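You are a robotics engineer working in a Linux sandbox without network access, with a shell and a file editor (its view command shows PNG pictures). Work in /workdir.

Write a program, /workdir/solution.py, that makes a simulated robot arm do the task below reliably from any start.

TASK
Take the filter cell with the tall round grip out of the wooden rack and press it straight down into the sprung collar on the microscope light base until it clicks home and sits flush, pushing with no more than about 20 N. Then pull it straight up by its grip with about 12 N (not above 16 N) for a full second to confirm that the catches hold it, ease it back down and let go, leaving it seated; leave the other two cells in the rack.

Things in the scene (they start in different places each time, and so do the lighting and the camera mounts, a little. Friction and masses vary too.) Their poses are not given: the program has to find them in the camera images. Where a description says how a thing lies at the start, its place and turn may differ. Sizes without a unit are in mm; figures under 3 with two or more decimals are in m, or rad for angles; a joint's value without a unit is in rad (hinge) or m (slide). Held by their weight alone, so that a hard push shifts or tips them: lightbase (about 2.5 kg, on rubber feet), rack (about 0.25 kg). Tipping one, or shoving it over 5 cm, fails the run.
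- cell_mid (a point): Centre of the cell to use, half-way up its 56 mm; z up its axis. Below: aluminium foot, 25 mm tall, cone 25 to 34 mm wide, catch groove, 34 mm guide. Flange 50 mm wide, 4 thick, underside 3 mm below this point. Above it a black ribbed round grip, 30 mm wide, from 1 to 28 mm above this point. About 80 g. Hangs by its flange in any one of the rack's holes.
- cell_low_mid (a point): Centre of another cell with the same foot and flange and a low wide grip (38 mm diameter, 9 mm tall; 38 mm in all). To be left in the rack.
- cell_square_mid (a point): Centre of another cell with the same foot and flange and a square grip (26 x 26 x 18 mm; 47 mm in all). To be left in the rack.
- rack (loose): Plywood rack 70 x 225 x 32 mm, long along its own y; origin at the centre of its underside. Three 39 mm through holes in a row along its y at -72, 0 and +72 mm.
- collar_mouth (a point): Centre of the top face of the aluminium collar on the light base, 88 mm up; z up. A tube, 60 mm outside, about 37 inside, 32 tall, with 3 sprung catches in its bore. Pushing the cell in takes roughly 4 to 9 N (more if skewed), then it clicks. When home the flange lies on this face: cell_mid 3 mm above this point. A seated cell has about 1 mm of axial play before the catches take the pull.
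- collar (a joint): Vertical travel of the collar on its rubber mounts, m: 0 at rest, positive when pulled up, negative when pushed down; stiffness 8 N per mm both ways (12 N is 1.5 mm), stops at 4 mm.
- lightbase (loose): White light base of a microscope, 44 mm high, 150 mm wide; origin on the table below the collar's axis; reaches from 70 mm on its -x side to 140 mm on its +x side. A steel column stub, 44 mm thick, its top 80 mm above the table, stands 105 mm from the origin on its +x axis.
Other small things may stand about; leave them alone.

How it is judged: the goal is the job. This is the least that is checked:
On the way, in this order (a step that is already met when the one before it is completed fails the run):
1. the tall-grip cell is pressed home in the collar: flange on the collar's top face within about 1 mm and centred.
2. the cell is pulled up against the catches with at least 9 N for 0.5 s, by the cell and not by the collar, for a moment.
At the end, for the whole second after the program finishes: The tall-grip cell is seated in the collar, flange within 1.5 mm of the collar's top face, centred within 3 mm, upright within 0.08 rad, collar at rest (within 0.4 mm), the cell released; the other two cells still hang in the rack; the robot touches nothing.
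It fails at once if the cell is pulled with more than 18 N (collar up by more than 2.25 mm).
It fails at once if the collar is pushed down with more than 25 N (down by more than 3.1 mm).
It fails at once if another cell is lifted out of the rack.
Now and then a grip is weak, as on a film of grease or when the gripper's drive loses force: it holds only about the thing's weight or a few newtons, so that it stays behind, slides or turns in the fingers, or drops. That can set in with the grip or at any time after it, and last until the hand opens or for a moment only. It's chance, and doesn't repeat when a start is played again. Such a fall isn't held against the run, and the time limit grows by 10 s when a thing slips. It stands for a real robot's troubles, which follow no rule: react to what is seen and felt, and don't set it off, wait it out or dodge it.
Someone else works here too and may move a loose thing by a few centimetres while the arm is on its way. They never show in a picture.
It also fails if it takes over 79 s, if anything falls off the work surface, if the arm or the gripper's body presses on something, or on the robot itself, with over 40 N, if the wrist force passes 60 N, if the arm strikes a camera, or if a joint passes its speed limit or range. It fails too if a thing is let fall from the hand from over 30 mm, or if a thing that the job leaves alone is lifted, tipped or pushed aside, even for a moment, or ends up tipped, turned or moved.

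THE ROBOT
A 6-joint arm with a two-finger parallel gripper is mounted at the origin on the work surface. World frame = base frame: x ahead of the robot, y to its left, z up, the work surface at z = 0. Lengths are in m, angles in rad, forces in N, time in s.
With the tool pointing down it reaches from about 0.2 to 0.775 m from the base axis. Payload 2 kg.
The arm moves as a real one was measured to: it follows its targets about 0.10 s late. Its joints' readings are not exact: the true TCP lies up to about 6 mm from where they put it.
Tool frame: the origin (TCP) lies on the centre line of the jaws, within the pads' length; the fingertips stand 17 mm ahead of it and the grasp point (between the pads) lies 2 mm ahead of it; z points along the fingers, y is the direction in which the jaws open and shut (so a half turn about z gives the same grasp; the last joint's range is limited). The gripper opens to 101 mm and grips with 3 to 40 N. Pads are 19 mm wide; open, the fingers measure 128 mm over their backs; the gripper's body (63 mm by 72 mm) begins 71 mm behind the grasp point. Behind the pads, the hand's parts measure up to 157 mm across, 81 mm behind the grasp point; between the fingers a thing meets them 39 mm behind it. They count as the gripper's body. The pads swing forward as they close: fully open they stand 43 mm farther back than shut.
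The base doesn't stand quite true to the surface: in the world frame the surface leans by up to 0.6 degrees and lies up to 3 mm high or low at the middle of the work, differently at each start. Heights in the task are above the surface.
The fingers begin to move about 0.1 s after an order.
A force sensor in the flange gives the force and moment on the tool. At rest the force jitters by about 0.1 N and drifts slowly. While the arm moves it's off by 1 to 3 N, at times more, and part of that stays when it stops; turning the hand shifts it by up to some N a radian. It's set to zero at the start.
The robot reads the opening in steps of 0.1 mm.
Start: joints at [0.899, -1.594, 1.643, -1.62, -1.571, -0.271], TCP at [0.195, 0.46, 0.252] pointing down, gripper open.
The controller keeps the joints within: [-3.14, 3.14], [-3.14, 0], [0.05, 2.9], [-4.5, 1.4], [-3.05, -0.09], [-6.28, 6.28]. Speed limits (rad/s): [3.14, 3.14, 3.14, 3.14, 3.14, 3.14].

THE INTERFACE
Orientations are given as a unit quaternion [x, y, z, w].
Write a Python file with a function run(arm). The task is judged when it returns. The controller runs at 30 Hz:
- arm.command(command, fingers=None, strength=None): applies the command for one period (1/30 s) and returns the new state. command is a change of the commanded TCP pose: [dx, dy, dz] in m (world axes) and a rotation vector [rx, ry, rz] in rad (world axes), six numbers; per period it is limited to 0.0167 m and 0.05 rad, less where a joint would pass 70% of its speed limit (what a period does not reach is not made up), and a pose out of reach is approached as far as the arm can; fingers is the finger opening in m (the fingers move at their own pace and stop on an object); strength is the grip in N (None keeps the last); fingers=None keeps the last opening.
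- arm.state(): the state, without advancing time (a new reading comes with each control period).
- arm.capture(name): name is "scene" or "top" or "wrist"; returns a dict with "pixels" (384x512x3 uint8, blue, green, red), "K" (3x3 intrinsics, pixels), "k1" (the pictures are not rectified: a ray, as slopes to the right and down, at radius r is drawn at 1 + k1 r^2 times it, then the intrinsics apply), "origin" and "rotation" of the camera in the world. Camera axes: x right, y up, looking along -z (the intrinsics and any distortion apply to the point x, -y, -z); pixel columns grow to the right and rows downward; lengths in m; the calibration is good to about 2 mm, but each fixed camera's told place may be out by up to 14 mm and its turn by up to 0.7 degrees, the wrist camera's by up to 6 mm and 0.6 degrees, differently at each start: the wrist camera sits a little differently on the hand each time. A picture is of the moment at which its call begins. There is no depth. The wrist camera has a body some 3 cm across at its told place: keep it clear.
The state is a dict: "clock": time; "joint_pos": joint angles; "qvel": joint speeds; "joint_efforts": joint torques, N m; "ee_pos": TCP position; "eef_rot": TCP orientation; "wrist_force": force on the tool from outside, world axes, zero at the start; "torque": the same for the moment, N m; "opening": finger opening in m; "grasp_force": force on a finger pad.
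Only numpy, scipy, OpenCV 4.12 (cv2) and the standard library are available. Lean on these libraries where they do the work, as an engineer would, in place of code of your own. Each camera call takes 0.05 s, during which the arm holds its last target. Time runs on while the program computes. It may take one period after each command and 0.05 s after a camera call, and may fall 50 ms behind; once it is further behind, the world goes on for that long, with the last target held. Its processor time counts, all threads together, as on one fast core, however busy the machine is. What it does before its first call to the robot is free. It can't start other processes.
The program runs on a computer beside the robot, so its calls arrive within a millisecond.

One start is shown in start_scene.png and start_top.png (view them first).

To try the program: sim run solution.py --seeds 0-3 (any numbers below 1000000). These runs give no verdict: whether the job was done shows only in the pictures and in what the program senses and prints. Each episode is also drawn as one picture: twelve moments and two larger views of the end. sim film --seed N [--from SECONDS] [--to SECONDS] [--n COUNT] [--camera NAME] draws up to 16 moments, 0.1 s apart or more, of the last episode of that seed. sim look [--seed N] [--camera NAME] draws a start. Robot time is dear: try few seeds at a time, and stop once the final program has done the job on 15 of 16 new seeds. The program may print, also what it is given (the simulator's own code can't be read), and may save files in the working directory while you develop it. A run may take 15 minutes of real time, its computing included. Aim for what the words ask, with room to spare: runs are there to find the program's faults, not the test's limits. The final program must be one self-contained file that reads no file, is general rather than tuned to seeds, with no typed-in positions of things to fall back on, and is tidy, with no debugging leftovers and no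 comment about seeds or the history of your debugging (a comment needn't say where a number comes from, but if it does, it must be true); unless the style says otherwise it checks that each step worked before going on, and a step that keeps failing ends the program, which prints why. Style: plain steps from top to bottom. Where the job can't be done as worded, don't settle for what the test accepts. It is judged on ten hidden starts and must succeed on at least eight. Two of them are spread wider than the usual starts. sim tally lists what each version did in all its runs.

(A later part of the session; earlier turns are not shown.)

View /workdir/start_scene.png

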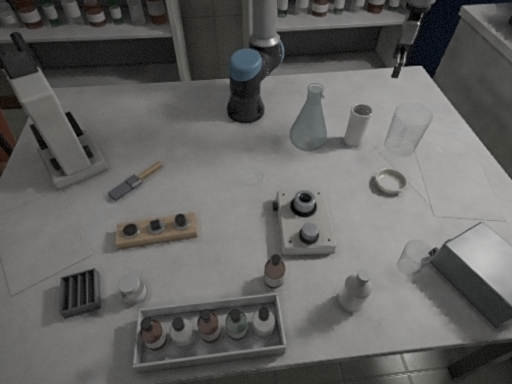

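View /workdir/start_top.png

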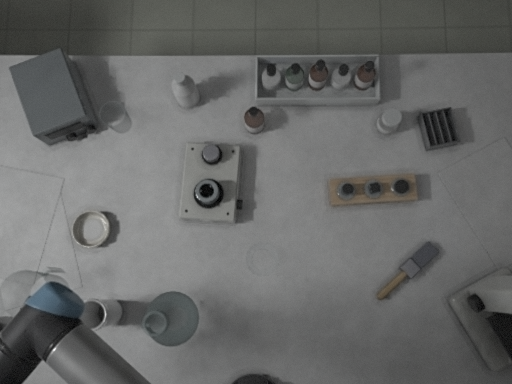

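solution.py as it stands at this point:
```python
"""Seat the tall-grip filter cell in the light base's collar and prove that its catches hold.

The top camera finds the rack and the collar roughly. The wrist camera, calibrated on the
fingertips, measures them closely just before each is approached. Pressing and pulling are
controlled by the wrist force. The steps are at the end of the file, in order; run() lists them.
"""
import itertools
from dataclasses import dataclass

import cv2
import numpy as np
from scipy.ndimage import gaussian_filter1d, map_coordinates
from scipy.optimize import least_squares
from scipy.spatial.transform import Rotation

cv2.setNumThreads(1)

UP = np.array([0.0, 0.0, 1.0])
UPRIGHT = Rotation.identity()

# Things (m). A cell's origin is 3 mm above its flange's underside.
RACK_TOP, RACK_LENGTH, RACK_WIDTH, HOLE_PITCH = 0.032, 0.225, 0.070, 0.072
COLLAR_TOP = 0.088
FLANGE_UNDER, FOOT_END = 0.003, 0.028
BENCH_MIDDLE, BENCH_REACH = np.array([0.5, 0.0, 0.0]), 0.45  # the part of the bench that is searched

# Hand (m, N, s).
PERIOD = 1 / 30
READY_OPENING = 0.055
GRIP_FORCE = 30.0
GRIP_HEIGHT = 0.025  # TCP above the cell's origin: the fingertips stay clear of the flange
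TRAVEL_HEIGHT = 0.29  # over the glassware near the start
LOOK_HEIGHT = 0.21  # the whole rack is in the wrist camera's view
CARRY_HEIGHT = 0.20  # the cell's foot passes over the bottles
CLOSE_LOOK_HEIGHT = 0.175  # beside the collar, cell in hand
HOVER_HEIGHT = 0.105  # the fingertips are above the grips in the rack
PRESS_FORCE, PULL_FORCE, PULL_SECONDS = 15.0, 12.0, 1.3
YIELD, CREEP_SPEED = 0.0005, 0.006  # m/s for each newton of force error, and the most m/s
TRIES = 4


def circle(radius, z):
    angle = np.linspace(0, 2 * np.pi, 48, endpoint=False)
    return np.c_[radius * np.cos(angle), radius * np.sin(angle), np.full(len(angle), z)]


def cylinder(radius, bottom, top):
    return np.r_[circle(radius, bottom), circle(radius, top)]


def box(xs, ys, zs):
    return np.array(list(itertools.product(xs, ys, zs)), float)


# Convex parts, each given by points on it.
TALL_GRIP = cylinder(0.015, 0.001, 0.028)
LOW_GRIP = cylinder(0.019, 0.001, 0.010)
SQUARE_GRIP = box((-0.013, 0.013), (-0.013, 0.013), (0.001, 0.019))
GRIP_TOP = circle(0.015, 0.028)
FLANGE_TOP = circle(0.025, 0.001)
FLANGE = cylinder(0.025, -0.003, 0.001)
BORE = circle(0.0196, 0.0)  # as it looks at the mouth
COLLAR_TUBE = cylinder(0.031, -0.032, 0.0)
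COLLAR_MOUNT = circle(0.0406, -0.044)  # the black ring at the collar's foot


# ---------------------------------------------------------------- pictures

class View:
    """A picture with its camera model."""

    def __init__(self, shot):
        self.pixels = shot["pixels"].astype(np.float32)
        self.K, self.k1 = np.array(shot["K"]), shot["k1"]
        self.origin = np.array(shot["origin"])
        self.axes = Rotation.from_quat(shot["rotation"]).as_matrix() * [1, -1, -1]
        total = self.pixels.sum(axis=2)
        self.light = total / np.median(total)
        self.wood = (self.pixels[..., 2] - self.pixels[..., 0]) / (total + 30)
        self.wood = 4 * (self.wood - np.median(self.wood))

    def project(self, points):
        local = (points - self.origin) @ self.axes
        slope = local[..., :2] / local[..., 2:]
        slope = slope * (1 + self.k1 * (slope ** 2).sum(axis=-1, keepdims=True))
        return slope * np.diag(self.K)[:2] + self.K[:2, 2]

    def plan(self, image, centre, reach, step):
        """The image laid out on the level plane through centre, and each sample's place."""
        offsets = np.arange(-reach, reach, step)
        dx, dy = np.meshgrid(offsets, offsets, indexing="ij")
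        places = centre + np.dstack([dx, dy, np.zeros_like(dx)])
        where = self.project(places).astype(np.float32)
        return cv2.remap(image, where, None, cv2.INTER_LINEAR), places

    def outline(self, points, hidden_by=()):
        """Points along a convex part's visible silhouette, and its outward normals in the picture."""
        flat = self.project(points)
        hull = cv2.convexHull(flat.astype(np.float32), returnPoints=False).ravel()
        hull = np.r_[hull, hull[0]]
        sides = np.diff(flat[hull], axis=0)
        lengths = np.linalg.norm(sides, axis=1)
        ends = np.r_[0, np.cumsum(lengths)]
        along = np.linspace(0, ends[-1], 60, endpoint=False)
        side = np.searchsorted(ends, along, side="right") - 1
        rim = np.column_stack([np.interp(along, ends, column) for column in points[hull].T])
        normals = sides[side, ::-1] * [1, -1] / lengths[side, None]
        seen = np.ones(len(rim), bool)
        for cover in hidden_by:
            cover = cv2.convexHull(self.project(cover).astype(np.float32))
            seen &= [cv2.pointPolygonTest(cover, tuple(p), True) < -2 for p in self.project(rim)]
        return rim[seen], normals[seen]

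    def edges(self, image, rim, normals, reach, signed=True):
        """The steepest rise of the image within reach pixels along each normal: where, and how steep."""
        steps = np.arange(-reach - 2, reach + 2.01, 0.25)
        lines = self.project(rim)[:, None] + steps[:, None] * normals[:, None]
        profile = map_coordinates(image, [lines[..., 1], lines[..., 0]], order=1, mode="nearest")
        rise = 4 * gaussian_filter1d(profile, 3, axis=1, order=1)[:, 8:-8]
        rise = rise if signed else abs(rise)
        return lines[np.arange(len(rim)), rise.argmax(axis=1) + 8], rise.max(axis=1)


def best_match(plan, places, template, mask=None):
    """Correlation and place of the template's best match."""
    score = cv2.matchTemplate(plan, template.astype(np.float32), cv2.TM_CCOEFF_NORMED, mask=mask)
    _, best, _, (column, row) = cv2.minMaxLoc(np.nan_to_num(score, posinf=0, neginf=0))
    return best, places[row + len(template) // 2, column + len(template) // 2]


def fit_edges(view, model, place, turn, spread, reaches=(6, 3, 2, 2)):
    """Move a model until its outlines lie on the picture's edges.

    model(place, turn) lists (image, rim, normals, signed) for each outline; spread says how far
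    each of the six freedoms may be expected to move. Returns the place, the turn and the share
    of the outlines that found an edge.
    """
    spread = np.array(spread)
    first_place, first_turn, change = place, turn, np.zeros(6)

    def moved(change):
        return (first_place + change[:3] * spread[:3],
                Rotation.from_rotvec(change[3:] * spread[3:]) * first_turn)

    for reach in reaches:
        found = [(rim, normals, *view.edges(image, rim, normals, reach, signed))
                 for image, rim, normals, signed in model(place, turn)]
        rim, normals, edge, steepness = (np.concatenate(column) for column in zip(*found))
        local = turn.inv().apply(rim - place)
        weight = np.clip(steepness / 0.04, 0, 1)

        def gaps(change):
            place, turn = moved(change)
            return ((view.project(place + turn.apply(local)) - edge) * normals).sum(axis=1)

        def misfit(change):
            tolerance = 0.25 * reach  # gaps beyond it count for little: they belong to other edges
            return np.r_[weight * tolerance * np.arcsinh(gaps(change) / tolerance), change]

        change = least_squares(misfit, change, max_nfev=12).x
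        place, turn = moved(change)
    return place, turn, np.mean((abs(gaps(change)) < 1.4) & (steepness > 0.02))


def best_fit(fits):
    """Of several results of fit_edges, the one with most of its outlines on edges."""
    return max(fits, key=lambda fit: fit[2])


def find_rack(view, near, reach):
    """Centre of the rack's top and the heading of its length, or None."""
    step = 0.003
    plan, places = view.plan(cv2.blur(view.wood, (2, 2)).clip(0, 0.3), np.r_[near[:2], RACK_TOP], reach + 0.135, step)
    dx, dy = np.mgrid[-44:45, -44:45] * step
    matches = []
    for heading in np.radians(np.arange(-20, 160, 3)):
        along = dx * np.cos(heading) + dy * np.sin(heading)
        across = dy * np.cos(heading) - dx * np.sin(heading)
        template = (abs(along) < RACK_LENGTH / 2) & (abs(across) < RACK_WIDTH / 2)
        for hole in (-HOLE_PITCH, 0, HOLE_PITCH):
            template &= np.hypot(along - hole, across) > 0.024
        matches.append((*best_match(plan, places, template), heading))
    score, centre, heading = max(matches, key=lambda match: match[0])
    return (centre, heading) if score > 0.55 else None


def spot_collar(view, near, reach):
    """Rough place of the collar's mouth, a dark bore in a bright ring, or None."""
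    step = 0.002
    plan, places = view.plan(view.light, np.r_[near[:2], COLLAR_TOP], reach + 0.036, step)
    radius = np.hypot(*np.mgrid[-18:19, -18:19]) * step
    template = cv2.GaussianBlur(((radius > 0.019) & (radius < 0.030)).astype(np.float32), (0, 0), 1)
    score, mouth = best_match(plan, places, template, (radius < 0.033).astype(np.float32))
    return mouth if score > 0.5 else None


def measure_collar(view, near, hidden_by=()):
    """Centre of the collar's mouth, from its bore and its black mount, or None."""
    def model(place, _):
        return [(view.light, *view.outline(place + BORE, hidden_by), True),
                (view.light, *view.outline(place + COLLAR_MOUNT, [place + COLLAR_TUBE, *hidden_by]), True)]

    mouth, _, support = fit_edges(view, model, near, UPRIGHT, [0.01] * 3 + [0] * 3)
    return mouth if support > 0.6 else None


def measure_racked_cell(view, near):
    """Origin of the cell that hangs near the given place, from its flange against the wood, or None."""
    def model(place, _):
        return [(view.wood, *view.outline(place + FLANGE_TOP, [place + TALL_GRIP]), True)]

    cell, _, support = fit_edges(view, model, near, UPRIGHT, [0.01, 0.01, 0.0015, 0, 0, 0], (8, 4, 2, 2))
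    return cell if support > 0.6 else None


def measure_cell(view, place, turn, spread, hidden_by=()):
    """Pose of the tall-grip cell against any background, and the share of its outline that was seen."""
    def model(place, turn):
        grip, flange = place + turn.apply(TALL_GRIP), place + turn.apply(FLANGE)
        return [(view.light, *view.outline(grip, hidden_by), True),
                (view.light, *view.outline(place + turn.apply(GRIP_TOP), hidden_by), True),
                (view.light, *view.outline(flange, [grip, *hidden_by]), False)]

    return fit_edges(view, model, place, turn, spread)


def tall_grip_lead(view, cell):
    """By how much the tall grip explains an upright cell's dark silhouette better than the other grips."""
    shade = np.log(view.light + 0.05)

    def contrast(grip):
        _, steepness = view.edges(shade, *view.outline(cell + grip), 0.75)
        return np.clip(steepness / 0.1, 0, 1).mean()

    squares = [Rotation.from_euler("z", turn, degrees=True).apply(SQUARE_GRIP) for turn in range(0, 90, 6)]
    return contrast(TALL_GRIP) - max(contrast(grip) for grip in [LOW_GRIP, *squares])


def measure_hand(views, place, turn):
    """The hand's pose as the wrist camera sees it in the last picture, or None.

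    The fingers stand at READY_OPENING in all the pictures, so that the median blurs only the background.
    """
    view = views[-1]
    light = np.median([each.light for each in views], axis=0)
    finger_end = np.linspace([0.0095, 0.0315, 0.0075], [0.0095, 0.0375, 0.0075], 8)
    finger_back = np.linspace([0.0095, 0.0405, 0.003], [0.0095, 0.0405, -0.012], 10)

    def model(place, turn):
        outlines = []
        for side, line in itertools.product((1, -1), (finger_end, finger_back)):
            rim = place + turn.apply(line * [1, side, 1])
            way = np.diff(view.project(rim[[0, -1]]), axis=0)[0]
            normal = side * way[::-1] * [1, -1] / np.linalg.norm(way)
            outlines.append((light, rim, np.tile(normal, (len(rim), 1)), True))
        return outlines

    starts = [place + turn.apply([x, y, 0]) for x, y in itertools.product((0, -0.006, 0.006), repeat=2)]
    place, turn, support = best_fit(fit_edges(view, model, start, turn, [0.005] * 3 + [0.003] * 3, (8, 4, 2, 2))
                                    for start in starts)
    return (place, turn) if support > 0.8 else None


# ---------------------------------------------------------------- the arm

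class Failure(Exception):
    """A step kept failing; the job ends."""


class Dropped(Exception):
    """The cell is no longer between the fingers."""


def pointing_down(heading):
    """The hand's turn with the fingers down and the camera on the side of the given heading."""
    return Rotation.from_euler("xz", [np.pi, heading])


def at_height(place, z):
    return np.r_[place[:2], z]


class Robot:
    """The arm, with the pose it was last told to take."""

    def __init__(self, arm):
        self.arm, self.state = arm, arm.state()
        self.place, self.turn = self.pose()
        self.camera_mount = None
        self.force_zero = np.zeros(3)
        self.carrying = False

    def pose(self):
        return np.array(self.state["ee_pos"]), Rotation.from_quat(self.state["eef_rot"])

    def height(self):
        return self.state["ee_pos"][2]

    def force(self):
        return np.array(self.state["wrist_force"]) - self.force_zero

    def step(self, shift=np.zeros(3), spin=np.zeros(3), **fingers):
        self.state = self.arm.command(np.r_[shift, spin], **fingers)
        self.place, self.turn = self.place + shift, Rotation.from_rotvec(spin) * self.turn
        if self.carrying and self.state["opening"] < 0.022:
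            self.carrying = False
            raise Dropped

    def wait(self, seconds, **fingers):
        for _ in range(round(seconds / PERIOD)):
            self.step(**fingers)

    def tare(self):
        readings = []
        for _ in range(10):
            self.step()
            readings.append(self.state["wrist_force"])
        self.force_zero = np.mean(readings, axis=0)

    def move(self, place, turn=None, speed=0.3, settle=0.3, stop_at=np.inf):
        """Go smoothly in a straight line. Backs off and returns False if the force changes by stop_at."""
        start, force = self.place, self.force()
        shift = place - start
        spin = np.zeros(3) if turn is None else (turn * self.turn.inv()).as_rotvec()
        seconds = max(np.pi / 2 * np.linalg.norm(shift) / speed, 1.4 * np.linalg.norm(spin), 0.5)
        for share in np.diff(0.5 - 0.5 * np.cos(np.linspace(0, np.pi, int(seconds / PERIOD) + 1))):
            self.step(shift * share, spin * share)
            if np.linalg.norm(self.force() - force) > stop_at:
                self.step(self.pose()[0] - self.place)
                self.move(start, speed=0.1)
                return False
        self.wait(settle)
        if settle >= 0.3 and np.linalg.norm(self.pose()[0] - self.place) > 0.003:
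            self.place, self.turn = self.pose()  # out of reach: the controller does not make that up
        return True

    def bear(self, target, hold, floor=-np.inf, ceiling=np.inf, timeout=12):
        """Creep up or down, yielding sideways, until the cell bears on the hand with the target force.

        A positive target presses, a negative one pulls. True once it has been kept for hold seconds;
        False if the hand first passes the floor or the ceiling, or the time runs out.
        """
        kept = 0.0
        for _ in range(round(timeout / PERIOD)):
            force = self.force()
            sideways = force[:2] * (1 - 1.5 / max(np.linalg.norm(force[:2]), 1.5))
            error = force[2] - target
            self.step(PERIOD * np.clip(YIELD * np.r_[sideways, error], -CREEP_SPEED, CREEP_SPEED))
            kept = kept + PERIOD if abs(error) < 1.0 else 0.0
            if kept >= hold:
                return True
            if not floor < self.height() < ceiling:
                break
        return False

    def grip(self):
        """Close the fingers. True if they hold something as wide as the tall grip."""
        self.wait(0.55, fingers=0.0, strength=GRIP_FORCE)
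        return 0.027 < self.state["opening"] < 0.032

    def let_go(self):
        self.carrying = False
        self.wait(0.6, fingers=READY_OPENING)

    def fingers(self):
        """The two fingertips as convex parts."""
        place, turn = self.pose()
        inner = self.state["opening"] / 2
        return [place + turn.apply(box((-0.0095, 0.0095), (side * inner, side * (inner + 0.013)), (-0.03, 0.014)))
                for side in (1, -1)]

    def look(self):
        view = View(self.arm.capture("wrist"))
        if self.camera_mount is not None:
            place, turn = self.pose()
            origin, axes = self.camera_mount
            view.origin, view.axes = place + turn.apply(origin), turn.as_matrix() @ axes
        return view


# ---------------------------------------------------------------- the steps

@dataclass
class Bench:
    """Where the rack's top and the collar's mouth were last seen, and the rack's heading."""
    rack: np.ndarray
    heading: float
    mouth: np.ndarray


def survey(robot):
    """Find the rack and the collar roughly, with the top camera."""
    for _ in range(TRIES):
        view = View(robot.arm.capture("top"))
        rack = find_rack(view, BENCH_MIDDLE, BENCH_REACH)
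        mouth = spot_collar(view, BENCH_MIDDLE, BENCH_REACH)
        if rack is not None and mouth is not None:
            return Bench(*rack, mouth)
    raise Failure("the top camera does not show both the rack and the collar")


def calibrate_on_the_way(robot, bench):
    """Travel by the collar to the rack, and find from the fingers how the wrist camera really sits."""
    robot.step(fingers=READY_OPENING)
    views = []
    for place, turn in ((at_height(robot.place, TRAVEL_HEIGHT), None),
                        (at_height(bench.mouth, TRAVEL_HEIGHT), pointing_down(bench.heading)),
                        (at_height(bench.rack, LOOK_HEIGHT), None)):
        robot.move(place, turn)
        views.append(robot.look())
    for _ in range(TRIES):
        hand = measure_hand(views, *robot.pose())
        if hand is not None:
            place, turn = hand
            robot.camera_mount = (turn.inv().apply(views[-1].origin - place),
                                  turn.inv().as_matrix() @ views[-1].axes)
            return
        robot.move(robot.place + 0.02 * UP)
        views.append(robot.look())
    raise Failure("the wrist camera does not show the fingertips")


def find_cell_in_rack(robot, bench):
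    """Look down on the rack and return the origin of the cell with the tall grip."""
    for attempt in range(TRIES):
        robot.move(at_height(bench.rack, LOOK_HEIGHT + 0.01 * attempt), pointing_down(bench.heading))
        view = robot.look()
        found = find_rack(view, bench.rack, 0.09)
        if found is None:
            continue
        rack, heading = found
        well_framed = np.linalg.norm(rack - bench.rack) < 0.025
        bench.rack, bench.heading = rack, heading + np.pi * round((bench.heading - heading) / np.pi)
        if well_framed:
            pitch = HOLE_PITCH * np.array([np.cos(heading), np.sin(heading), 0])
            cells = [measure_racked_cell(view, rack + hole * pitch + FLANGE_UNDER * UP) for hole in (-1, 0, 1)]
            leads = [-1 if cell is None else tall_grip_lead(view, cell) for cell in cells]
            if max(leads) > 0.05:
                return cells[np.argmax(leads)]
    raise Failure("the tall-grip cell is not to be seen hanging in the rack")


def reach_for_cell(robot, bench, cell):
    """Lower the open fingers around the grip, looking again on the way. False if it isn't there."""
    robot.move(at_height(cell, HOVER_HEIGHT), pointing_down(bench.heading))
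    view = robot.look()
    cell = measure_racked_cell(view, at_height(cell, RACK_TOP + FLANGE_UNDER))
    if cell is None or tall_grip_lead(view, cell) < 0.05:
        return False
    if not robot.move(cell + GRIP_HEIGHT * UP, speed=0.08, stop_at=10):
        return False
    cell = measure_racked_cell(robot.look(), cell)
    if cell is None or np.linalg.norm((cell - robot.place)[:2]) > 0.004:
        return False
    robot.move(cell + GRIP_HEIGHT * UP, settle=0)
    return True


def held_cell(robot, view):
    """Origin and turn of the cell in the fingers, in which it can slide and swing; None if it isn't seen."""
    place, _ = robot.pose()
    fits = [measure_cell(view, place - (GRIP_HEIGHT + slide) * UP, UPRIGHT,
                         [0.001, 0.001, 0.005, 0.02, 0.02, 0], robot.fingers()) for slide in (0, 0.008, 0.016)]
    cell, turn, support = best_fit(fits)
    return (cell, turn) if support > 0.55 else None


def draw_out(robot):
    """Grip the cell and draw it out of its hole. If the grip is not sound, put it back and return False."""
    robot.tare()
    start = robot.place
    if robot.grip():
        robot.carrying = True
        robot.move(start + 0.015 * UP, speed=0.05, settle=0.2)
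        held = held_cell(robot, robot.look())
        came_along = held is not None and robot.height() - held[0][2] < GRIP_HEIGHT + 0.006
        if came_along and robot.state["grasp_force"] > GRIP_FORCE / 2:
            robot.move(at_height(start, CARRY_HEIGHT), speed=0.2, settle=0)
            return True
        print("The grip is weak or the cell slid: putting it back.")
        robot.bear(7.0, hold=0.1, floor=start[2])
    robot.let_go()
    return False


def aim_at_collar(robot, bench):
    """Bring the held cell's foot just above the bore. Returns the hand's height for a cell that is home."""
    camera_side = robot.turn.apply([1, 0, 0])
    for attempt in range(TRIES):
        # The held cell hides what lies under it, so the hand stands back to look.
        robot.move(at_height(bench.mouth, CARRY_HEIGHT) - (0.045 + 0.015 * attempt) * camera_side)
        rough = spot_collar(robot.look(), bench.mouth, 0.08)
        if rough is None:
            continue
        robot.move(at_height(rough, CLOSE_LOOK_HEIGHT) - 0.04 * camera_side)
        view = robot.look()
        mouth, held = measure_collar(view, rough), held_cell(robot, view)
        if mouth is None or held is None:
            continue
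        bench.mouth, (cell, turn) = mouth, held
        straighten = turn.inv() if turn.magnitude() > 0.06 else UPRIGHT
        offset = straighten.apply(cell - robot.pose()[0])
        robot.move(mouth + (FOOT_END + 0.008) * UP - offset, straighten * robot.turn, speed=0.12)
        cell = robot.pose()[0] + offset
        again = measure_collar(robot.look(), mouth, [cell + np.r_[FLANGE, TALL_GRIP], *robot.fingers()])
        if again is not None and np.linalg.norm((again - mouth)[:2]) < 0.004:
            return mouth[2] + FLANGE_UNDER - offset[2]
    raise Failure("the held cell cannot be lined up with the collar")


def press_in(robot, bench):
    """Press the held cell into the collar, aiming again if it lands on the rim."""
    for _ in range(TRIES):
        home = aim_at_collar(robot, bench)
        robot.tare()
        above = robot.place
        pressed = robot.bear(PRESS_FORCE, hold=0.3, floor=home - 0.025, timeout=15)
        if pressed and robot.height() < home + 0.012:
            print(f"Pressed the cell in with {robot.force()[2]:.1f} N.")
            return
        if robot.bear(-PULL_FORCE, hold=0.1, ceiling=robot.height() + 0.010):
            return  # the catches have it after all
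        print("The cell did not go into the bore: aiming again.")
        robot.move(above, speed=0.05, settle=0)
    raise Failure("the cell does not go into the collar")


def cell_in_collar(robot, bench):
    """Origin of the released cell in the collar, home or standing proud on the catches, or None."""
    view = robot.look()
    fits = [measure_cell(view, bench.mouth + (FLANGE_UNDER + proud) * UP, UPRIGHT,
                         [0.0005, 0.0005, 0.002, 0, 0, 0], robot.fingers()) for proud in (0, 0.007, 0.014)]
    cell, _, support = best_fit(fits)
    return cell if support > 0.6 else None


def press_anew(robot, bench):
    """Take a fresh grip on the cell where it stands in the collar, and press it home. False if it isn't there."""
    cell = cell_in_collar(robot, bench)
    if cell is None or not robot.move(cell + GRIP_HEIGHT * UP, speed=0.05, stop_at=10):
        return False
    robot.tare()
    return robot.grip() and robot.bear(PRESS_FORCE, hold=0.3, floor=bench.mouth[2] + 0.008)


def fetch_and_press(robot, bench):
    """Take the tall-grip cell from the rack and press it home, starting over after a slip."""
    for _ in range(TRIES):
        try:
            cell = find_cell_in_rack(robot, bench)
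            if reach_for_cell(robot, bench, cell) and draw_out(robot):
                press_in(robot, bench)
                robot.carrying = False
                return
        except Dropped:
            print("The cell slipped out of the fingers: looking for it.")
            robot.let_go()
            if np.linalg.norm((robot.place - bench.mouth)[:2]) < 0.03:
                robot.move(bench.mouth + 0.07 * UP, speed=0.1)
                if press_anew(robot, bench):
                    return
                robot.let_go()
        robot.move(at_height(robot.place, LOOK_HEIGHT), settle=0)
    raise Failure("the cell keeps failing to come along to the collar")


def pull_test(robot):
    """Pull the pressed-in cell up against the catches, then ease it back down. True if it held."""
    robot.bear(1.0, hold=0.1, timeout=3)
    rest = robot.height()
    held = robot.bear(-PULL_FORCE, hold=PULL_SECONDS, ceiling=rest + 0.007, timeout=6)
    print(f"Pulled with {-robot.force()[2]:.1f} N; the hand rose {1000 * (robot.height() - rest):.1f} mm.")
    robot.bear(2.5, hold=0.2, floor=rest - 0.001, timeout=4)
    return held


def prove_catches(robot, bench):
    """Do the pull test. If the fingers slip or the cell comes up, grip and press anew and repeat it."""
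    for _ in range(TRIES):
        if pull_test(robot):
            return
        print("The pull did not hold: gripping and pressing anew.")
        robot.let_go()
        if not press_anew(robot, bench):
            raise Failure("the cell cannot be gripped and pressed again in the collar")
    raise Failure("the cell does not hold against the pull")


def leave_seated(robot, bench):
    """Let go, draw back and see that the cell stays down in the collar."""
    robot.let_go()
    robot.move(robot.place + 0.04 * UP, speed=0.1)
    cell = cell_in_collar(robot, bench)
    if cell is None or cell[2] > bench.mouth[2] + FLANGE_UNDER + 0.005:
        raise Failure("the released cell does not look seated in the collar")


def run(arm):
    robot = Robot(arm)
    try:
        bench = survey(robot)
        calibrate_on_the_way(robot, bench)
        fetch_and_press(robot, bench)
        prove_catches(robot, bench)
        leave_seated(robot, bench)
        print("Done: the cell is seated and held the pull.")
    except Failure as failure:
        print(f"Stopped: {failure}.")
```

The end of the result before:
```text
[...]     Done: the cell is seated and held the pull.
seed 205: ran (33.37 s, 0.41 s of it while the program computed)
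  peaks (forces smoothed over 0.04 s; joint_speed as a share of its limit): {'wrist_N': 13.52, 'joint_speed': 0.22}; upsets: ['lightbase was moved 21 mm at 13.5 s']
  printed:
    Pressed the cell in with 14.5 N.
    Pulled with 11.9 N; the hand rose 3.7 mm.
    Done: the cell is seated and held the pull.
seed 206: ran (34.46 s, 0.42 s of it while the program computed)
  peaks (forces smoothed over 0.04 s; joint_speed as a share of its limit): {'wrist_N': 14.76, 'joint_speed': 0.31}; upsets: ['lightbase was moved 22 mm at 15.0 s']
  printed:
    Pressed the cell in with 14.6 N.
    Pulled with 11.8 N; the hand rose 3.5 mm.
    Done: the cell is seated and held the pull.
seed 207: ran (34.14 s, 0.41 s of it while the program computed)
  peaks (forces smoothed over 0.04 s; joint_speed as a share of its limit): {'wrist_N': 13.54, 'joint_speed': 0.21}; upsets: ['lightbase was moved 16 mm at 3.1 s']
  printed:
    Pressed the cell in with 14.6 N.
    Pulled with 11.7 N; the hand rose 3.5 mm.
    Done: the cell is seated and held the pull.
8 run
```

```bash
cd /workdir; sim film --seed 203 --from 24 --to 44 --n 16 --camera wrist; cp $(ls -t pics/*.png | head -1) pics/a.png; cat work.py tail.py > dev.py; sim run dev.py --seeds 203-204 | grep -v -E "flange|drawn"
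```

View /workdir/pics/a.png

```text
picture: /workdir/pics/part_0_203.png
seed 203: ran (35.25 s, 0.43 s of it while the program computed)
  peaks (forces smoothed over 0.04 s; joint_speed as a share of its limit): {'wrist_N': 13.41, 'joint_speed': 0.26}; upsets: ['lightbase was moved 23 mm at 14.8 s']
  printed:
      6.2 fingers 1.0
      11.6 grip 0.0288 27.4824
      12.3 held [ 0.0004 -0.0012 -0.0255] [0.0179 0.0109 0.    ] [0.7    0.7255 0.3119]
      16.3 collar [0.6037 0.1489 0.0879] 0.9388
      16.4 held [ 0.0003 -0.0004 -0.0248] [0.0249 0.0182 0.    ] [0.8137 0.8218 0.248 ]
      17.3 collar [0.6034 0.1484 0.0899] 0.9655
      25.4 pressed True -0.0024 [-0.0011 -0.0008 -0.0367] [-1.6081 -0.3369 14.6875]
    Pressed the cell in with 14.7 N.
      29.8 pull True 0.0035 [  1.3584  -0.1836 -11.6676]
    Pulled with 11.7 N; the hand rose 3.5 mm.
      32.9 free [0.1519 1.0867 2.1087]
      33.9 seated [-0.0007 -0.0004  0.0032] [0.6606 0.6545 0.6606]
    Done: the cell is seated and held the pull.
    rec 9c0ed3
seed 204: ran (35.19 s, 0.42 s of it while the program computed)
  peaks (forces smoothed over 0.04 s; joint_speed as a share of its limit): {'wrist_N': 13.74, 'joint_speed': 0.29}
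  printed:
      6.7 fingers 1.0
      11.2 grip 0.0288 27.5082
      11.9 held [ 0.0005 -0.0009 -0.0258] [0.0173 0.0061 0.    ] [0.8812 0.8812 0.3611]
      17.2 collar [0.4951 0.3295 0.0899] 0.9691
      17.3 held [ 0.0006 -0.0006 -0.0251] [0.0016 0.0001 0.    ] [0.78   0.78   0.3256]
      18.2 collar [0.4949 0.3294 0.0926] 1.0
      25.9 pressed True -0.0019 [-0.0009 -0.0004 -0.0362] [-1.649  -0.7133 14.6769]
    Pressed the cell in with 14.7 N.
      30.1 pull True 0.0035 [  1.0276   1.0992 -11.903 ]
    Pulled with 11.9 N; the hand rose 3.5 mm.
      32.8 free [-0.6273  1.153   1.181 ]
      33.8 seated [-0.001   0.0008  0.0048] [0.6909 0.697  0.7152]
    Done: the cell is seated and held the pull.
    rec 96ad09
2 run
```

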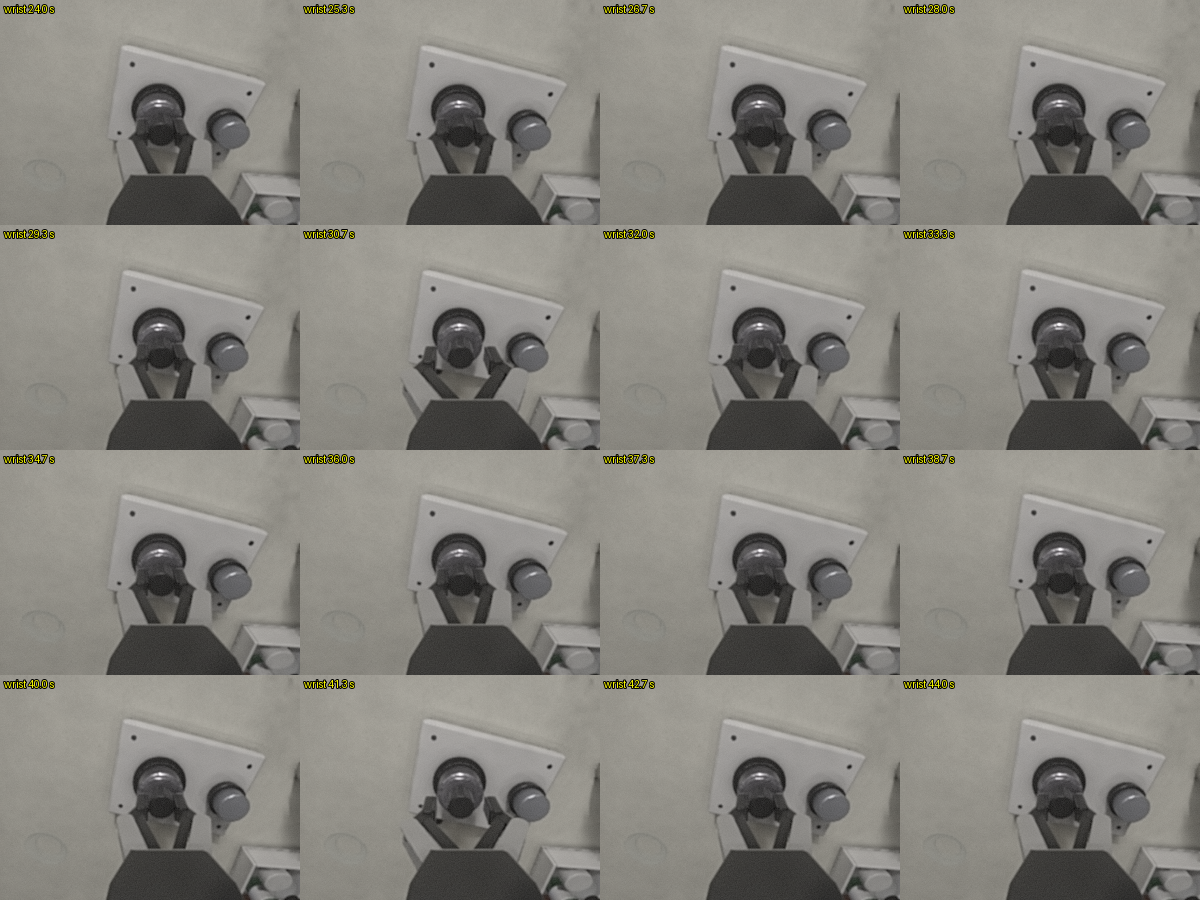

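```bash
cd /workdir; sed -i 's/    return cell if support > 0.6 else None/    return cell if support > 0.5 else None/' work.py; grep -v '^ *dbg(' work.py > solution.py; cat solution.py; awk 'length>118' solution.py
```

```text
"""Seat the tall-grip filter cell in the light base's collar and prove that its catches hold.

The top camera finds the rack and the collar roughly. The wrist camera, calibrated on the
fingertips, measures them closely just before each is approached. Pressing and pulling are
controlled by the wrist force. The steps are at the end of the file, in order; run() lists them.
"""
import itertools
from dataclasses import dataclass

import cv2
import numpy as np
from scipy.ndimage import gaussian_filter1d, map_coordinates
from scipy.optimize import least_squares
from scipy.spatial.transform import Rotation

cv2.setNumThreads(1)

UP = np.array([0.0, 0.0, 1.0])
UPRIGHT = Rotation.identity()

# Things (m). A cell's origin is 3 mm above its flange's underside.
RACK_TOP, RACK_LENGTH, RACK_WIDTH, HOLE_PITCH = 0.032, 0.225, 0.070, 0.072
COLLAR_TOP = 0.088
FLANGE_UNDER, FOOT_END = 0.003, 0.028
BENCH_MIDDLE, BENCH_REACH = np.array([0.5, 0.0, 0.0]), 0.45  # the part of the bench that is searched

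# Hand (m, N, s).
PERIOD = 1 / 30
READY_OPENING = 0.055
GRIP_FORCE = 30.0
GRIP_HEIGHT = 0.025  # TCP above the cell's origin: the fingertips stay clear of the flange
TRAVEL_HEIGHT = 0.29  # over the glassware near the start
LOOK_HEIGHT = 0.21  # the whole rack is in the wrist camera's view
CARRY_HEIGHT = 0.20  # the cell's foot passes over the bottles
CLOSE_LOOK_HEIGHT = 0.175  # beside the collar, cell in hand
HOVER_HEIGHT = 0.105  # the fingertips are above the grips in the rack
PRESS_FORCE, PULL_FORCE, PULL_SECONDS = 15.0, 12.0, 1.3
YIELD, CREEP_SPEED = 0.0005, 0.006  # m/s for each newton of force error, and the most m/s
TRIES = 4


def circle(radius, z):
    angle = np.linspace(0, 2 * np.pi, 48, endpoint=False)
    return np.c_[radius * np.cos(angle), radius * np.sin(angle), np.full(len(angle), z)]


def cylinder(radius, bottom, top):
    return np.r_[circle(radius, bottom), circle(radius, top)]


def box(xs, ys, zs):
    return np.array(list(itertools.product(xs, ys, zs)), float)


# Convex parts, each given by points on it.
TALL_GRIP = cylinder(0.015, 0.001, 0.028)
LOW_GRIP = cylinder(0.019, 0.001, 0.010)
SQUARE_GRIP = box((-0.013, 0.013), (-0.013, 0.013), (0.001, 0.019))
GRIP_TOP = circle(0.015, 0.028)
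FLANGE_TOP = circle(0.025, 0.001)
FLANGE = cylinder(0.025, -0.003, 0.001)
BORE = circle(0.0196, 0.0)  # as it looks at the mouth
COLLAR_TUBE = cylinder(0.031, -0.032, 0.0)
COLLAR_MOUNT = circle(0.0406, -0.044)  # the black ring at the collar's foot


# ---------------------------------------------------------------- pictures

class View:
    """A picture with its camera model."""

    def __init__(self, shot):
        self.pixels = shot["pixels"].astype(np.float32)
        self.K, self.k1 = np.array(shot["K"]), shot["k1"]
        self.origin = np.array(shot["origin"])
        self.axes = Rotation.from_quat(shot["rotation"]).as_matrix() * [1, -1, -1]
        total = self.pixels.sum(axis=2)
        self.light = total / np.median(total)
        self.wood = (self.pixels[..., 2] - self.pixels[..., 0]) / (total + 30)
        self.wood = 4 * (self.wood - np.median(self.wood))

    def project(self, points):
        local = (points - self.origin) @ self.axes
        slope = local[..., :2] / local[..., 2:]
        slope = slope * (1 + self.k1 * (slope ** 2).sum(axis=-1, keepdims=True))
        return slope * np.diag(self.K)[:2] + self.K[:2, 2]

    def plan(self, image, centre, reach, step):
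        """The image laid out on the level plane through centre, and each sample's place."""
        offsets = np.arange(-reach, reach, step)
        dx, dy = np.meshgrid(offsets, offsets, indexing="ij")
        places = centre + np.dstack([dx, dy, np.zeros_like(dx)])
        where = self.project(places).astype(np.float32)
        return cv2.remap(image, where, None, cv2.INTER_LINEAR), places

    def outline(self, points, hidden_by=()):
        """Points along a convex part's visible silhouette, and its outward normals in the picture."""
        flat = self.project(points)
        hull = cv2.convexHull(flat.astype(np.float32), returnPoints=False).ravel()
        hull = np.r_[hull, hull[0]]
        sides = np.diff(flat[hull], axis=0)
        lengths = np.linalg.norm(sides, axis=1)
        ends = np.r_[0, np.cumsum(lengths)]
        along = np.linspace(0, ends[-1], 60, endpoint=False)
        side = np.searchsorted(ends, along, side="right") - 1
        rim = np.column_stack([np.interp(along, ends, column) for column in points[hull].T])
        normals = sides[side, ::-1] * [1, -1] / lengths[side, None]
        seen = np.ones(len(rim), bool)
        for cover in hidden_by:
            cover = cv2.convexHull(self.project(cover).astype(np.float32))
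            seen &= [cv2.pointPolygonTest(cover, tuple(p), True) < -2 for p in self.project(rim)]
        return rim[seen], normals[seen]

    def edges(self, image, rim, normals, reach, signed=True):
        """The steepest rise of the image within reach pixels along each normal: where, and how steep."""
        steps = np.arange(-reach - 2, reach + 2.01, 0.25)
        lines = self.project(rim)[:, None] + steps[:, None] * normals[:, None]
        profile = map_coordinates(image, [lines[..., 1], lines[..., 0]], order=1, mode="nearest")
        rise = 4 * gaussian_filter1d(profile, 3, axis=1, order=1)[:, 8:-8]
        rise = rise if signed else abs(rise)
        return lines[np.arange(len(rim)), rise.argmax(axis=1) + 8], rise.max(axis=1)


def best_match(plan, places, template, mask=None):
    """Correlation and place of the template's best match."""
    score = cv2.matchTemplate(plan, template.astype(np.float32), cv2.TM_CCOEFF_NORMED, mask=mask)
    _, best, _, (column, row) = cv2.minMaxLoc(np.nan_to_num(score, posinf=0, neginf=0))
    return best, places[row + len(template) // 2, column + len(template) // 2]


def fit_edges(view, model, place, turn, spread, reaches=(6, 3, 2, 2)):
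    """Move a model until its outlines lie on the picture's edges.

    model(place, turn) lists (image, rim, normals, signed) for each outline; spread says how far
    each of the six freedoms may be expected to move. Returns the place, the turn and the share
    of the outlines that found an edge.
    """
    spread = np.array(spread)
    first_place, first_turn, change = place, turn, np.zeros(6)

    def moved(change):
        return (first_place + change[:3] * spread[:3],
                Rotation.from_rotvec(change[3:] * spread[3:]) * first_turn)

    for reach in reaches:
        found = [(rim, normals, *view.edges(image, rim, normals, reach, signed))
                 for image, rim, normals, signed in model(place, turn)]
        rim, normals, edge, steepness = (np.concatenate(column) for column in zip(*found))
        local = turn.inv().apply(rim - place)
        weight = np.clip(steepness / 0.04, 0, 1)

        def gaps(change):
            place, turn = moved(change)
            return ((view.project(place + turn.apply(local)) - edge) * normals).sum(axis=1)

        def misfit(change):
            tolerance = 0.25 * reach  # gaps beyond it count for little: they belong to other edges
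            return np.r_[weight * tolerance * np.arcsinh(gaps(change) / tolerance), change]

        change = least_squares(misfit, change, max_nfev=12).x
        place, turn = moved(change)
    return place, turn, np.mean((abs(gaps(change)) < 1.4) & (steepness > 0.02))


def best_fit(fits):
    """Of several results of fit_edges, the one with most of its outlines on edges."""
    return max(fits, key=lambda fit: fit[2])


def find_rack(view, near, reach):
    """Centre of the rack's top and the heading of its length, or None."""
    step = 0.003
    plan, places = view.plan(cv2.blur(view.wood, (2, 2)).clip(0, 0.3), np.r_[near[:2], RACK_TOP], reach + 0.135, step)
    dx, dy = np.mgrid[-44:45, -44:45] * step
    matches = []
    for heading in np.radians(np.arange(-20, 160, 3)):
        along = dx * np.cos(heading) + dy * np.sin(heading)
        across = dy * np.cos(heading) - dx * np.sin(heading)
        template = (abs(along) < RACK_LENGTH / 2) & (abs(across) < RACK_WIDTH / 2)
        for hole in (-HOLE_PITCH, 0, HOLE_PITCH):
            template &= np.hypot(along - hole, across) > 0.024
        matches.append((*best_match(plan, places, template), heading))
    score, centre, heading = max(matches, key=lambda match: match[0])
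    return (centre, heading) if score > 0.55 else None


def spot_collar(view, near, reach):
    """Rough place of the collar's mouth, a dark bore in a bright ring, or None."""
    step = 0.002
    plan, places = view.plan(view.light, np.r_[near[:2], COLLAR_TOP], reach + 0.036, step)
    radius = np.hypot(*np.mgrid[-18:19, -18:19]) * step
    template = cv2.GaussianBlur(((radius > 0.019) & (radius < 0.030)).astype(np.float32), (0, 0), 1)
    score, mouth = best_match(plan, places, template, (radius < 0.033).astype(np.float32))
    return mouth if score > 0.5 else None


def measure_collar(view, near, hidden_by=()):
    """Centre of the collar's mouth, from its bore and its black mount, or None."""
    def model(place, _):
        return [(view.light, *view.outline(place + BORE, hidden_by), True),
                (view.light, *view.outline(place + COLLAR_MOUNT, [place + COLLAR_TUBE, *hidden_by]), True)]

    mouth, _, support = fit_edges(view, model, near, UPRIGHT, [0.01] * 3 + [0] * 3)
    return mouth if support > 0.6 else None


def measure_racked_cell(view, near):
    """Origin of the cell that hangs near the given place, from its flange against the wood, or None."""
    def model(place, _):
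        return [(view.wood, *view.outline(place + FLANGE_TOP, [place + TALL_GRIP]), True)]

    cell, _, support = fit_edges(view, model, near, UPRIGHT, [0.01, 0.01, 0.0015, 0, 0, 0], (8, 4, 2, 2))
    return cell if support > 0.5 else None


def measure_cell(view, place, turn, spread, hidden_by=()):
    """Pose of the tall-grip cell against any background, and the share of its outline that was seen."""
    def model(place, turn):
        grip, flange = place + turn.apply(TALL_GRIP), place + turn.apply(FLANGE)
        return [(view.light, *view.outline(grip, hidden_by), True),
                (view.light, *view.outline(place + turn.apply(GRIP_TOP), hidden_by), True),
                (view.light, *view.outline(flange, [grip, *hidden_by]), False)]

    return fit_edges(view, model, place, turn, spread)


def tall_grip_lead(view, cell):
    """By how much the tall grip explains an upright cell's dark silhouette better than the other grips."""
    shade = np.log(view.light + 0.05)

    def contrast(grip):
        _, steepness = view.edges(shade, *view.outline(cell + grip), 0.75)
        return np.clip(steepness / 0.1, 0, 1).mean()

    squares = [Rotation.from_euler("z", turn, degrees=True).apply(SQUARE_GRIP) for turn in range(0, 90, 6)]
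    return contrast(TALL_GRIP) - max(contrast(grip) for grip in [LOW_GRIP, *squares])


def measure_hand(views, place, turn):
    """The hand's pose as the wrist camera sees it in the last picture, or None.

    The fingers stand at READY_OPENING in all the pictures, so that the median blurs only the background.
    """
    view = views[-1]
    light = np.median([each.light for each in views], axis=0)
    finger_end = np.linspace([0.0095, 0.0315, 0.0075], [0.0095, 0.0375, 0.0075], 8)
    finger_back = np.linspace([0.0095, 0.0405, 0.003], [0.0095, 0.0405, -0.012], 10)

    def model(place, turn):
        outlines = []
        for side, line in itertools.product((1, -1), (finger_end, finger_back)):
            rim = place + turn.apply(line * [1, side, 1])
            way = np.diff(view.project(rim[[0, -1]]), axis=0)[0]
            normal = side * way[::-1] * [1, -1] / np.linalg.norm(way)
            outlines.append((light, rim, np.tile(normal, (len(rim), 1)), True))
        return outlines

    starts = [place + turn.apply([x, y, 0]) for x, y in itertools.product((0, -0.006, 0.006), repeat=2)]
    place, turn, support = best_fit(fit_edges(view, model, start, turn, [0.005] * 3 + [0.003] * 3, (8, 4, 2, 2))
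                                    for start in starts)
    return (place, turn) if support > 0.8 else None


# ---------------------------------------------------------------- the arm

class Failure(Exception):
    """A step kept failing; the job ends."""


class Dropped(Exception):
    """The cell is no longer between the fingers."""


def pointing_down(heading):
    """The hand's turn with the fingers down and the camera on the side of the given heading."""
    return Rotation.from_euler("xz", [np.pi, heading])


def at_height(place, z):
    return np.r_[place[:2], z]


class Robot:
    """The arm, with the pose it was last told to take."""

    def __init__(self, arm):
        self.arm, self.state = arm, arm.state()
        self.place, self.turn = self.pose()
        self.camera_mount = None
        self.force_zero = np.zeros(3)
        self.carrying = False

    def pose(self):
        return np.array(self.state["ee_pos"]), Rotation.from_quat(self.state["eef_rot"])

    def height(self):
        return self.state["ee_pos"][2]

    def force(self):
        return np.array(self.state["wrist_force"]) - self.force_zero

    def step(self, shift=np.zeros(3), spin=np.zeros(3), **fingers):
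        self.state = self.arm.command(np.r_[shift, spin], **fingers)
        self.place, self.turn = self.place + shift, Rotation.from_rotvec(spin) * self.turn
        if self.carrying and self.state["opening"] < 0.022:
            self.carrying = False
            raise Dropped

    def wait(self, seconds, **fingers):
        for _ in range(round(seconds / PERIOD)):
            self.step(**fingers)

    def tare(self):
        readings = []
        for _ in range(10):
            self.step()
            readings.append(self.state["wrist_force"])
        self.force_zero = np.mean(readings, axis=0)

    def move(self, place, turn=None, speed=0.3, settle=0.3, stop_at=np.inf):
        """Go smoothly in a straight line. Backs off and returns False if the force changes by stop_at."""
        start, force = self.place, self.force()
        shift = place - start
        spin = np.zeros(3) if turn is None else (turn * self.turn.inv()).as_rotvec()
        seconds = max(np.pi / 2 * np.linalg.norm(shift) / speed, 1.4 * np.linalg.norm(spin), 0.5)
        for share in np.diff(0.5 - 0.5 * np.cos(np.linspace(0, np.pi, int(seconds / PERIOD) + 1))):
            self.step(shift * share, spin * share)
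            if np.linalg.norm(self.force() - force) > stop_at:
                self.step(self.pose()[0] - self.place)
                self.move(start, speed=0.1)
                return False
        self.wait(settle)
        if settle >= 0.3 and np.linalg.norm(self.pose()[0] - self.place) > 0.003:
            self.place, self.turn = self.pose()  # out of reach: the controller does not make that up
        return True

    def bear(self, target, hold, floor=-np.inf, ceiling=np.inf, timeout=12):
        """Creep up or down, yielding sideways, until the cell bears on the hand with the target force.

        A positive target presses, a negative one pulls. True once it has been kept for hold seconds;
        False if the hand first passes the floor or the ceiling, or the time runs out.
        """
        kept = 0.0
        for _ in range(round(timeout / PERIOD)):
            force = self.force()
            sideways = force[:2] * (1 - 1.5 / max(np.linalg.norm(force[:2]), 1.5))
            error = force[2] - target
            self.step(PERIOD * np.clip(YIELD * np.r_[sideways, error], -CREEP_SPEED, CREEP_SPEED))
            kept = kept + PERIOD if abs(error) < 1.0 else 0.0
            if kept >= hold:
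                return True
            if not floor < self.height() < ceiling:
                break
        return False

    def grip(self):
        """Close the fingers. True if they hold something as wide as the tall grip."""
        self.wait(0.55, fingers=0.0, strength=GRIP_FORCE)
        return 0.027 < self.state["opening"] < 0.032

    def let_go(self):
        self.carrying = False
        self.wait(0.6, fingers=READY_OPENING)

    def fingers(self):
        """The two fingertips as convex parts."""
        place, turn = self.pose()
        inner = self.state["opening"] / 2
        return [place + turn.apply(box((-0.0095, 0.0095), (side * inner, side * (inner + 0.013)), (-0.03, 0.014)))
                for side in (1, -1)]

    def look(self):
        view = View(self.arm.capture("wrist"))
        if self.camera_mount is not None:
            place, turn = self.pose()
            origin, axes = self.camera_mount
            view.origin, view.axes = place + turn.apply(origin), turn.as_matrix() @ axes
        return view


# ---------------------------------------------------------------- the steps

@dataclass
class Bench:
    """Where the rack's top and the collar's mouth were last seen, and the rack's heading."""
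    rack: np.ndarray
    heading: float
    mouth: np.ndarray


def survey(robot):
    """Find the rack and the collar roughly, with the top camera."""
    for _ in range(TRIES):
        view = View(robot.arm.capture("top"))
        rack = find_rack(view, BENCH_MIDDLE, BENCH_REACH)
        mouth = spot_collar(view, BENCH_MIDDLE, BENCH_REACH)
        if rack is not None and mouth is not None:
            return Bench(*rack, mouth)
    raise Failure("the top camera does not show both the rack and the collar")


def calibrate_on_the_way(robot, bench):
    """Travel by the collar to the rack, and find from the fingers how the wrist camera really sits."""
    robot.step(fingers=READY_OPENING)
    views = []
    for place, turn in ((at_height(robot.place, TRAVEL_HEIGHT), None),
                        (at_height(bench.mouth, TRAVEL_HEIGHT), pointing_down(bench.heading)),
                        (at_height(bench.rack, LOOK_HEIGHT), None)):
        robot.move(place, turn)
        views.append(robot.look())
    for _ in range(TRIES):
        hand = measure_hand(views, *robot.pose())
        if hand is not None:
            place, turn = hand
            robot.camera_mount = (turn.inv().apply(views[-1].origin - place),
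                                  turn.inv().as_matrix() @ views[-1].axes)
            return
        robot.move(robot.place + 0.02 * UP)
        views.append(robot.look())
    raise Failure("the wrist camera does not show the fingertips")


def find_cell_in_rack(robot, bench):
    """Look down on the rack and return the origin of the cell with the tall grip."""
    for attempt in range(TRIES):
        robot.move(at_height(bench.rack, LOOK_HEIGHT + 0.01 * attempt), pointing_down(bench.heading))
        view = robot.look()
        found = find_rack(view, bench.rack, 0.09)
        if found is None:
            continue
        rack, heading = found
        well_framed = np.linalg.norm(rack - bench.rack) < 0.025
        bench.rack, bench.heading = rack, heading + np.pi * round((bench.heading - heading) / np.pi)
        if well_framed:
            pitch = HOLE_PITCH * np.array([np.cos(heading), np.sin(heading), 0])
            cells = [measure_racked_cell(view, rack + hole * pitch + FLANGE_UNDER * UP) for hole in (-1, 0, 1)]
            leads = [-1 if cell is None else tall_grip_lead(view, cell) for cell in cells]
            if max(leads) > 0.05:
                return cells[np.argmax(leads)]
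    raise Failure("the tall-grip cell is not to be seen hanging in the rack")


def reach_for_cell(robot, bench, cell):
    """Lower the open fingers around the grip, looking again on the way. False if it isn't there."""
    robot.move(at_height(cell, HOVER_HEIGHT), pointing_down(bench.heading))
    view = robot.look()
    cell = measure_racked_cell(view, at_height(cell, RACK_TOP + FLANGE_UNDER))
    if cell is None or tall_grip_lead(view, cell) < 0.05:
        return False
    if not robot.move(cell + GRIP_HEIGHT * UP, speed=0.08, stop_at=10):
        return False
    cell = measure_racked_cell(robot.look(), cell)
    if cell is None or np.linalg.norm((cell - robot.place)[:2]) > 0.004:
        return False
    robot.move(cell + GRIP_HEIGHT * UP, settle=0)
    return True


def held_cell(robot, view):
    """Origin and turn of the cell in the fingers, in which it can slide and swing; None if it isn't seen."""
    place, _ = robot.pose()
    fits = [measure_cell(view, place - (GRIP_HEIGHT + slide) * UP, UPRIGHT,
                         [0.001, 0.001, 0.005, 0.02, 0.02, 0], robot.fingers()) for slide in (0, 0.008, 0.016)]
    cell, turn, support = best_fit(fits)
    return (cell, turn) if support > 0.55 else None


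def draw_out(robot):
    """Grip the cell and draw it out of its hole. If the grip is not sound, put it back and return False."""
    robot.tare()
    start = robot.place
    if robot.grip():
        robot.carrying = True
        robot.move(start + 0.015 * UP, speed=0.05, settle=0.2)
        held = held_cell(robot, robot.look())
        came_along = held is not None and robot.height() - held[0][2] < GRIP_HEIGHT + 0.006
        if came_along and robot.state["grasp_force"] > GRIP_FORCE / 2:
            robot.move(at_height(start, CARRY_HEIGHT), speed=0.2, settle=0)
            return True
        print("The grip is weak or the cell slid: putting it back.")
        robot.bear(7.0, hold=0.1, floor=start[2])
    robot.let_go()
    return False


def aim_at_collar(robot, bench):
    """Bring the held cell's foot just above the bore. Returns the hand's height for a cell that is home."""
    camera_side = robot.turn.apply([1, 0, 0])
    for attempt in range(TRIES):
        # The held cell hides what lies under it, so the hand stands back to look.
        robot.move(at_height(bench.mouth, CARRY_HEIGHT) - (0.045 + 0.015 * attempt) * camera_side)
        rough = spot_collar(robot.look(), bench.mouth, 0.08)
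        if rough is None:
            continue
        robot.move(at_height(rough, CLOSE_LOOK_HEIGHT) - 0.04 * camera_side)
        view = robot.look()
        mouth, held = measure_collar(view, rough), held_cell(robot, view)
        if mouth is None or held is None:
            continue
        bench.mouth, (cell, turn) = mouth, held
        straighten = turn.inv() if turn.magnitude() > 0.06 else UPRIGHT
        offset = straighten.apply(cell - robot.pose()[0])
        robot.move(mouth + (FOOT_END + 0.008) * UP - offset, straighten * robot.turn, speed=0.12)
        cell = robot.pose()[0] + offset
        again = measure_collar(robot.look(), mouth, [cell + np.r_[FLANGE, TALL_GRIP], *robot.fingers()])
        if again is not None and np.linalg.norm((again - mouth)[:2]) < 0.004:
            return mouth[2] + FLANGE_UNDER - offset[2]
    raise Failure("the held cell cannot be lined up with the collar")


def press_in(robot, bench):
    """Press the held cell into the collar, aiming again if it lands on the rim."""
    for _ in range(TRIES):
        home = aim_at_collar(robot, bench)
        robot.tare()
        above = robot.place
        pressed = robot.bear(PRESS_FORCE, hold=0.3, floor=home - 0.025, timeout=15)
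        if pressed and robot.height() < home + 0.012:
            print(f"Pressed the cell in with {robot.force()[2]:.1f} N.")
            return
        if robot.bear(-PULL_FORCE, hold=0.1, ceiling=robot.height() + 0.010):
            return  # the catches have it after all
        print("The cell did not go into the bore: aiming again.")
        robot.move(above, speed=0.05, settle=0)
    raise Failure("the cell does not go into the collar")


def cell_in_collar(robot, bench):
    """Origin of the released cell in the collar, home or standing proud on the catches, or None."""
    view = robot.look()
    fits = [measure_cell(view, bench.mouth + (FLANGE_UNDER + proud) * UP, UPRIGHT,
                         [0.0005, 0.0005, 0.002, 0, 0, 0], robot.fingers()) for proud in (0, 0.007, 0.014)]
    cell, _, support = best_fit(fits)
    return cell if support > 0.5 else None


def press_anew(robot, bench):
    """Take a fresh grip on the cell where it stands in the collar, and press it home. False if it isn't there."""
    cell = cell_in_collar(robot, bench)
    if cell is None or not robot.move(cell + GRIP_HEIGHT * UP, speed=0.05, stop_at=10):
        return False
    robot.tare()
    return robot.grip() and robot.bear(PRESS_FORCE, hold=0.3, floor=bench.mouth[2] + 0.008)


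def fetch_and_press(robot, bench):
    """Take the tall-grip cell from the rack and press it home, starting over after a slip."""
    for _ in range(TRIES):
        try:
            cell = find_cell_in_rack(robot, bench)
            if reach_for_cell(robot, bench, cell) and draw_out(robot):
                press_in(robot, bench)
                robot.carrying = False
                return
        except Dropped:
            print("The cell slipped out of the fingers: looking for it.")
            robot.let_go()
            if np.linalg.norm((robot.place - bench.mouth)[:2]) < 0.03:
                robot.move(bench.mouth + 0.07 * UP, speed=0.1)
                if press_anew(robot, bench):
                    return
                robot.let_go()
        robot.move(at_height(robot.place, LOOK_HEIGHT), settle=0)
    raise Failure("the cell keeps failing to come along to the collar")


def pull_test(robot):
    """Pull the pressed-in cell up against the catches, then ease it back down. True if it held."""
    robot.bear(1.0, hold=0.1, timeout=3)
    rest = robot.height()
    held = robot.bear(-PULL_FORCE, hold=PULL_SECONDS, ceiling=rest + 0.007, timeout=6)
    print(f"Pulled with {-robot.force()[2]:.1f} N; the hand rose {1000 * (robot.height() - rest):.1f} mm.")
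    robot.bear(2.5, hold=0.2, floor=rest - 0.001, timeout=4)
    return held


def prove_catches(robot, bench):
    """Do the pull test. If the fingers slip or the cell comes up, grip and press anew and repeat it."""
    for _ in range(TRIES):
        if pull_test(robot):
            return
        print("The pull did not hold: gripping and pressing anew.")
        robot.let_go()
        if not press_anew(robot, bench):
            raise Failure("the cell cannot be gripped and pressed again in the collar")
    raise Failure("the cell does not hold against the pull")


def leave_seated(robot, bench):
    """Let go, draw back and see that the cell stays down in the collar."""
    robot.let_go()
    robot.move(robot.place + 0.04 * UP, speed=0.1)
    cell = cell_in_collar(robot, bench)
    if cell is None or cell[2] > bench.mouth[2] + FLANGE_UNDER + 0.005:
        raise Failure("the released cell does not look seated in the collar")


def run(arm):
    robot = Robot(arm)
    try:
        bench = survey(robot)
        calibrate_on_the_way(robot, bench)
        fetch_and_press(robot, bench)
        prove_catches(robot, bench)
        leave_seated(robot, bench)
        print("Done: the cell is seated and held the pull.")
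    except Failure as failure:
        print(f"Stopped: {failure}.")
```

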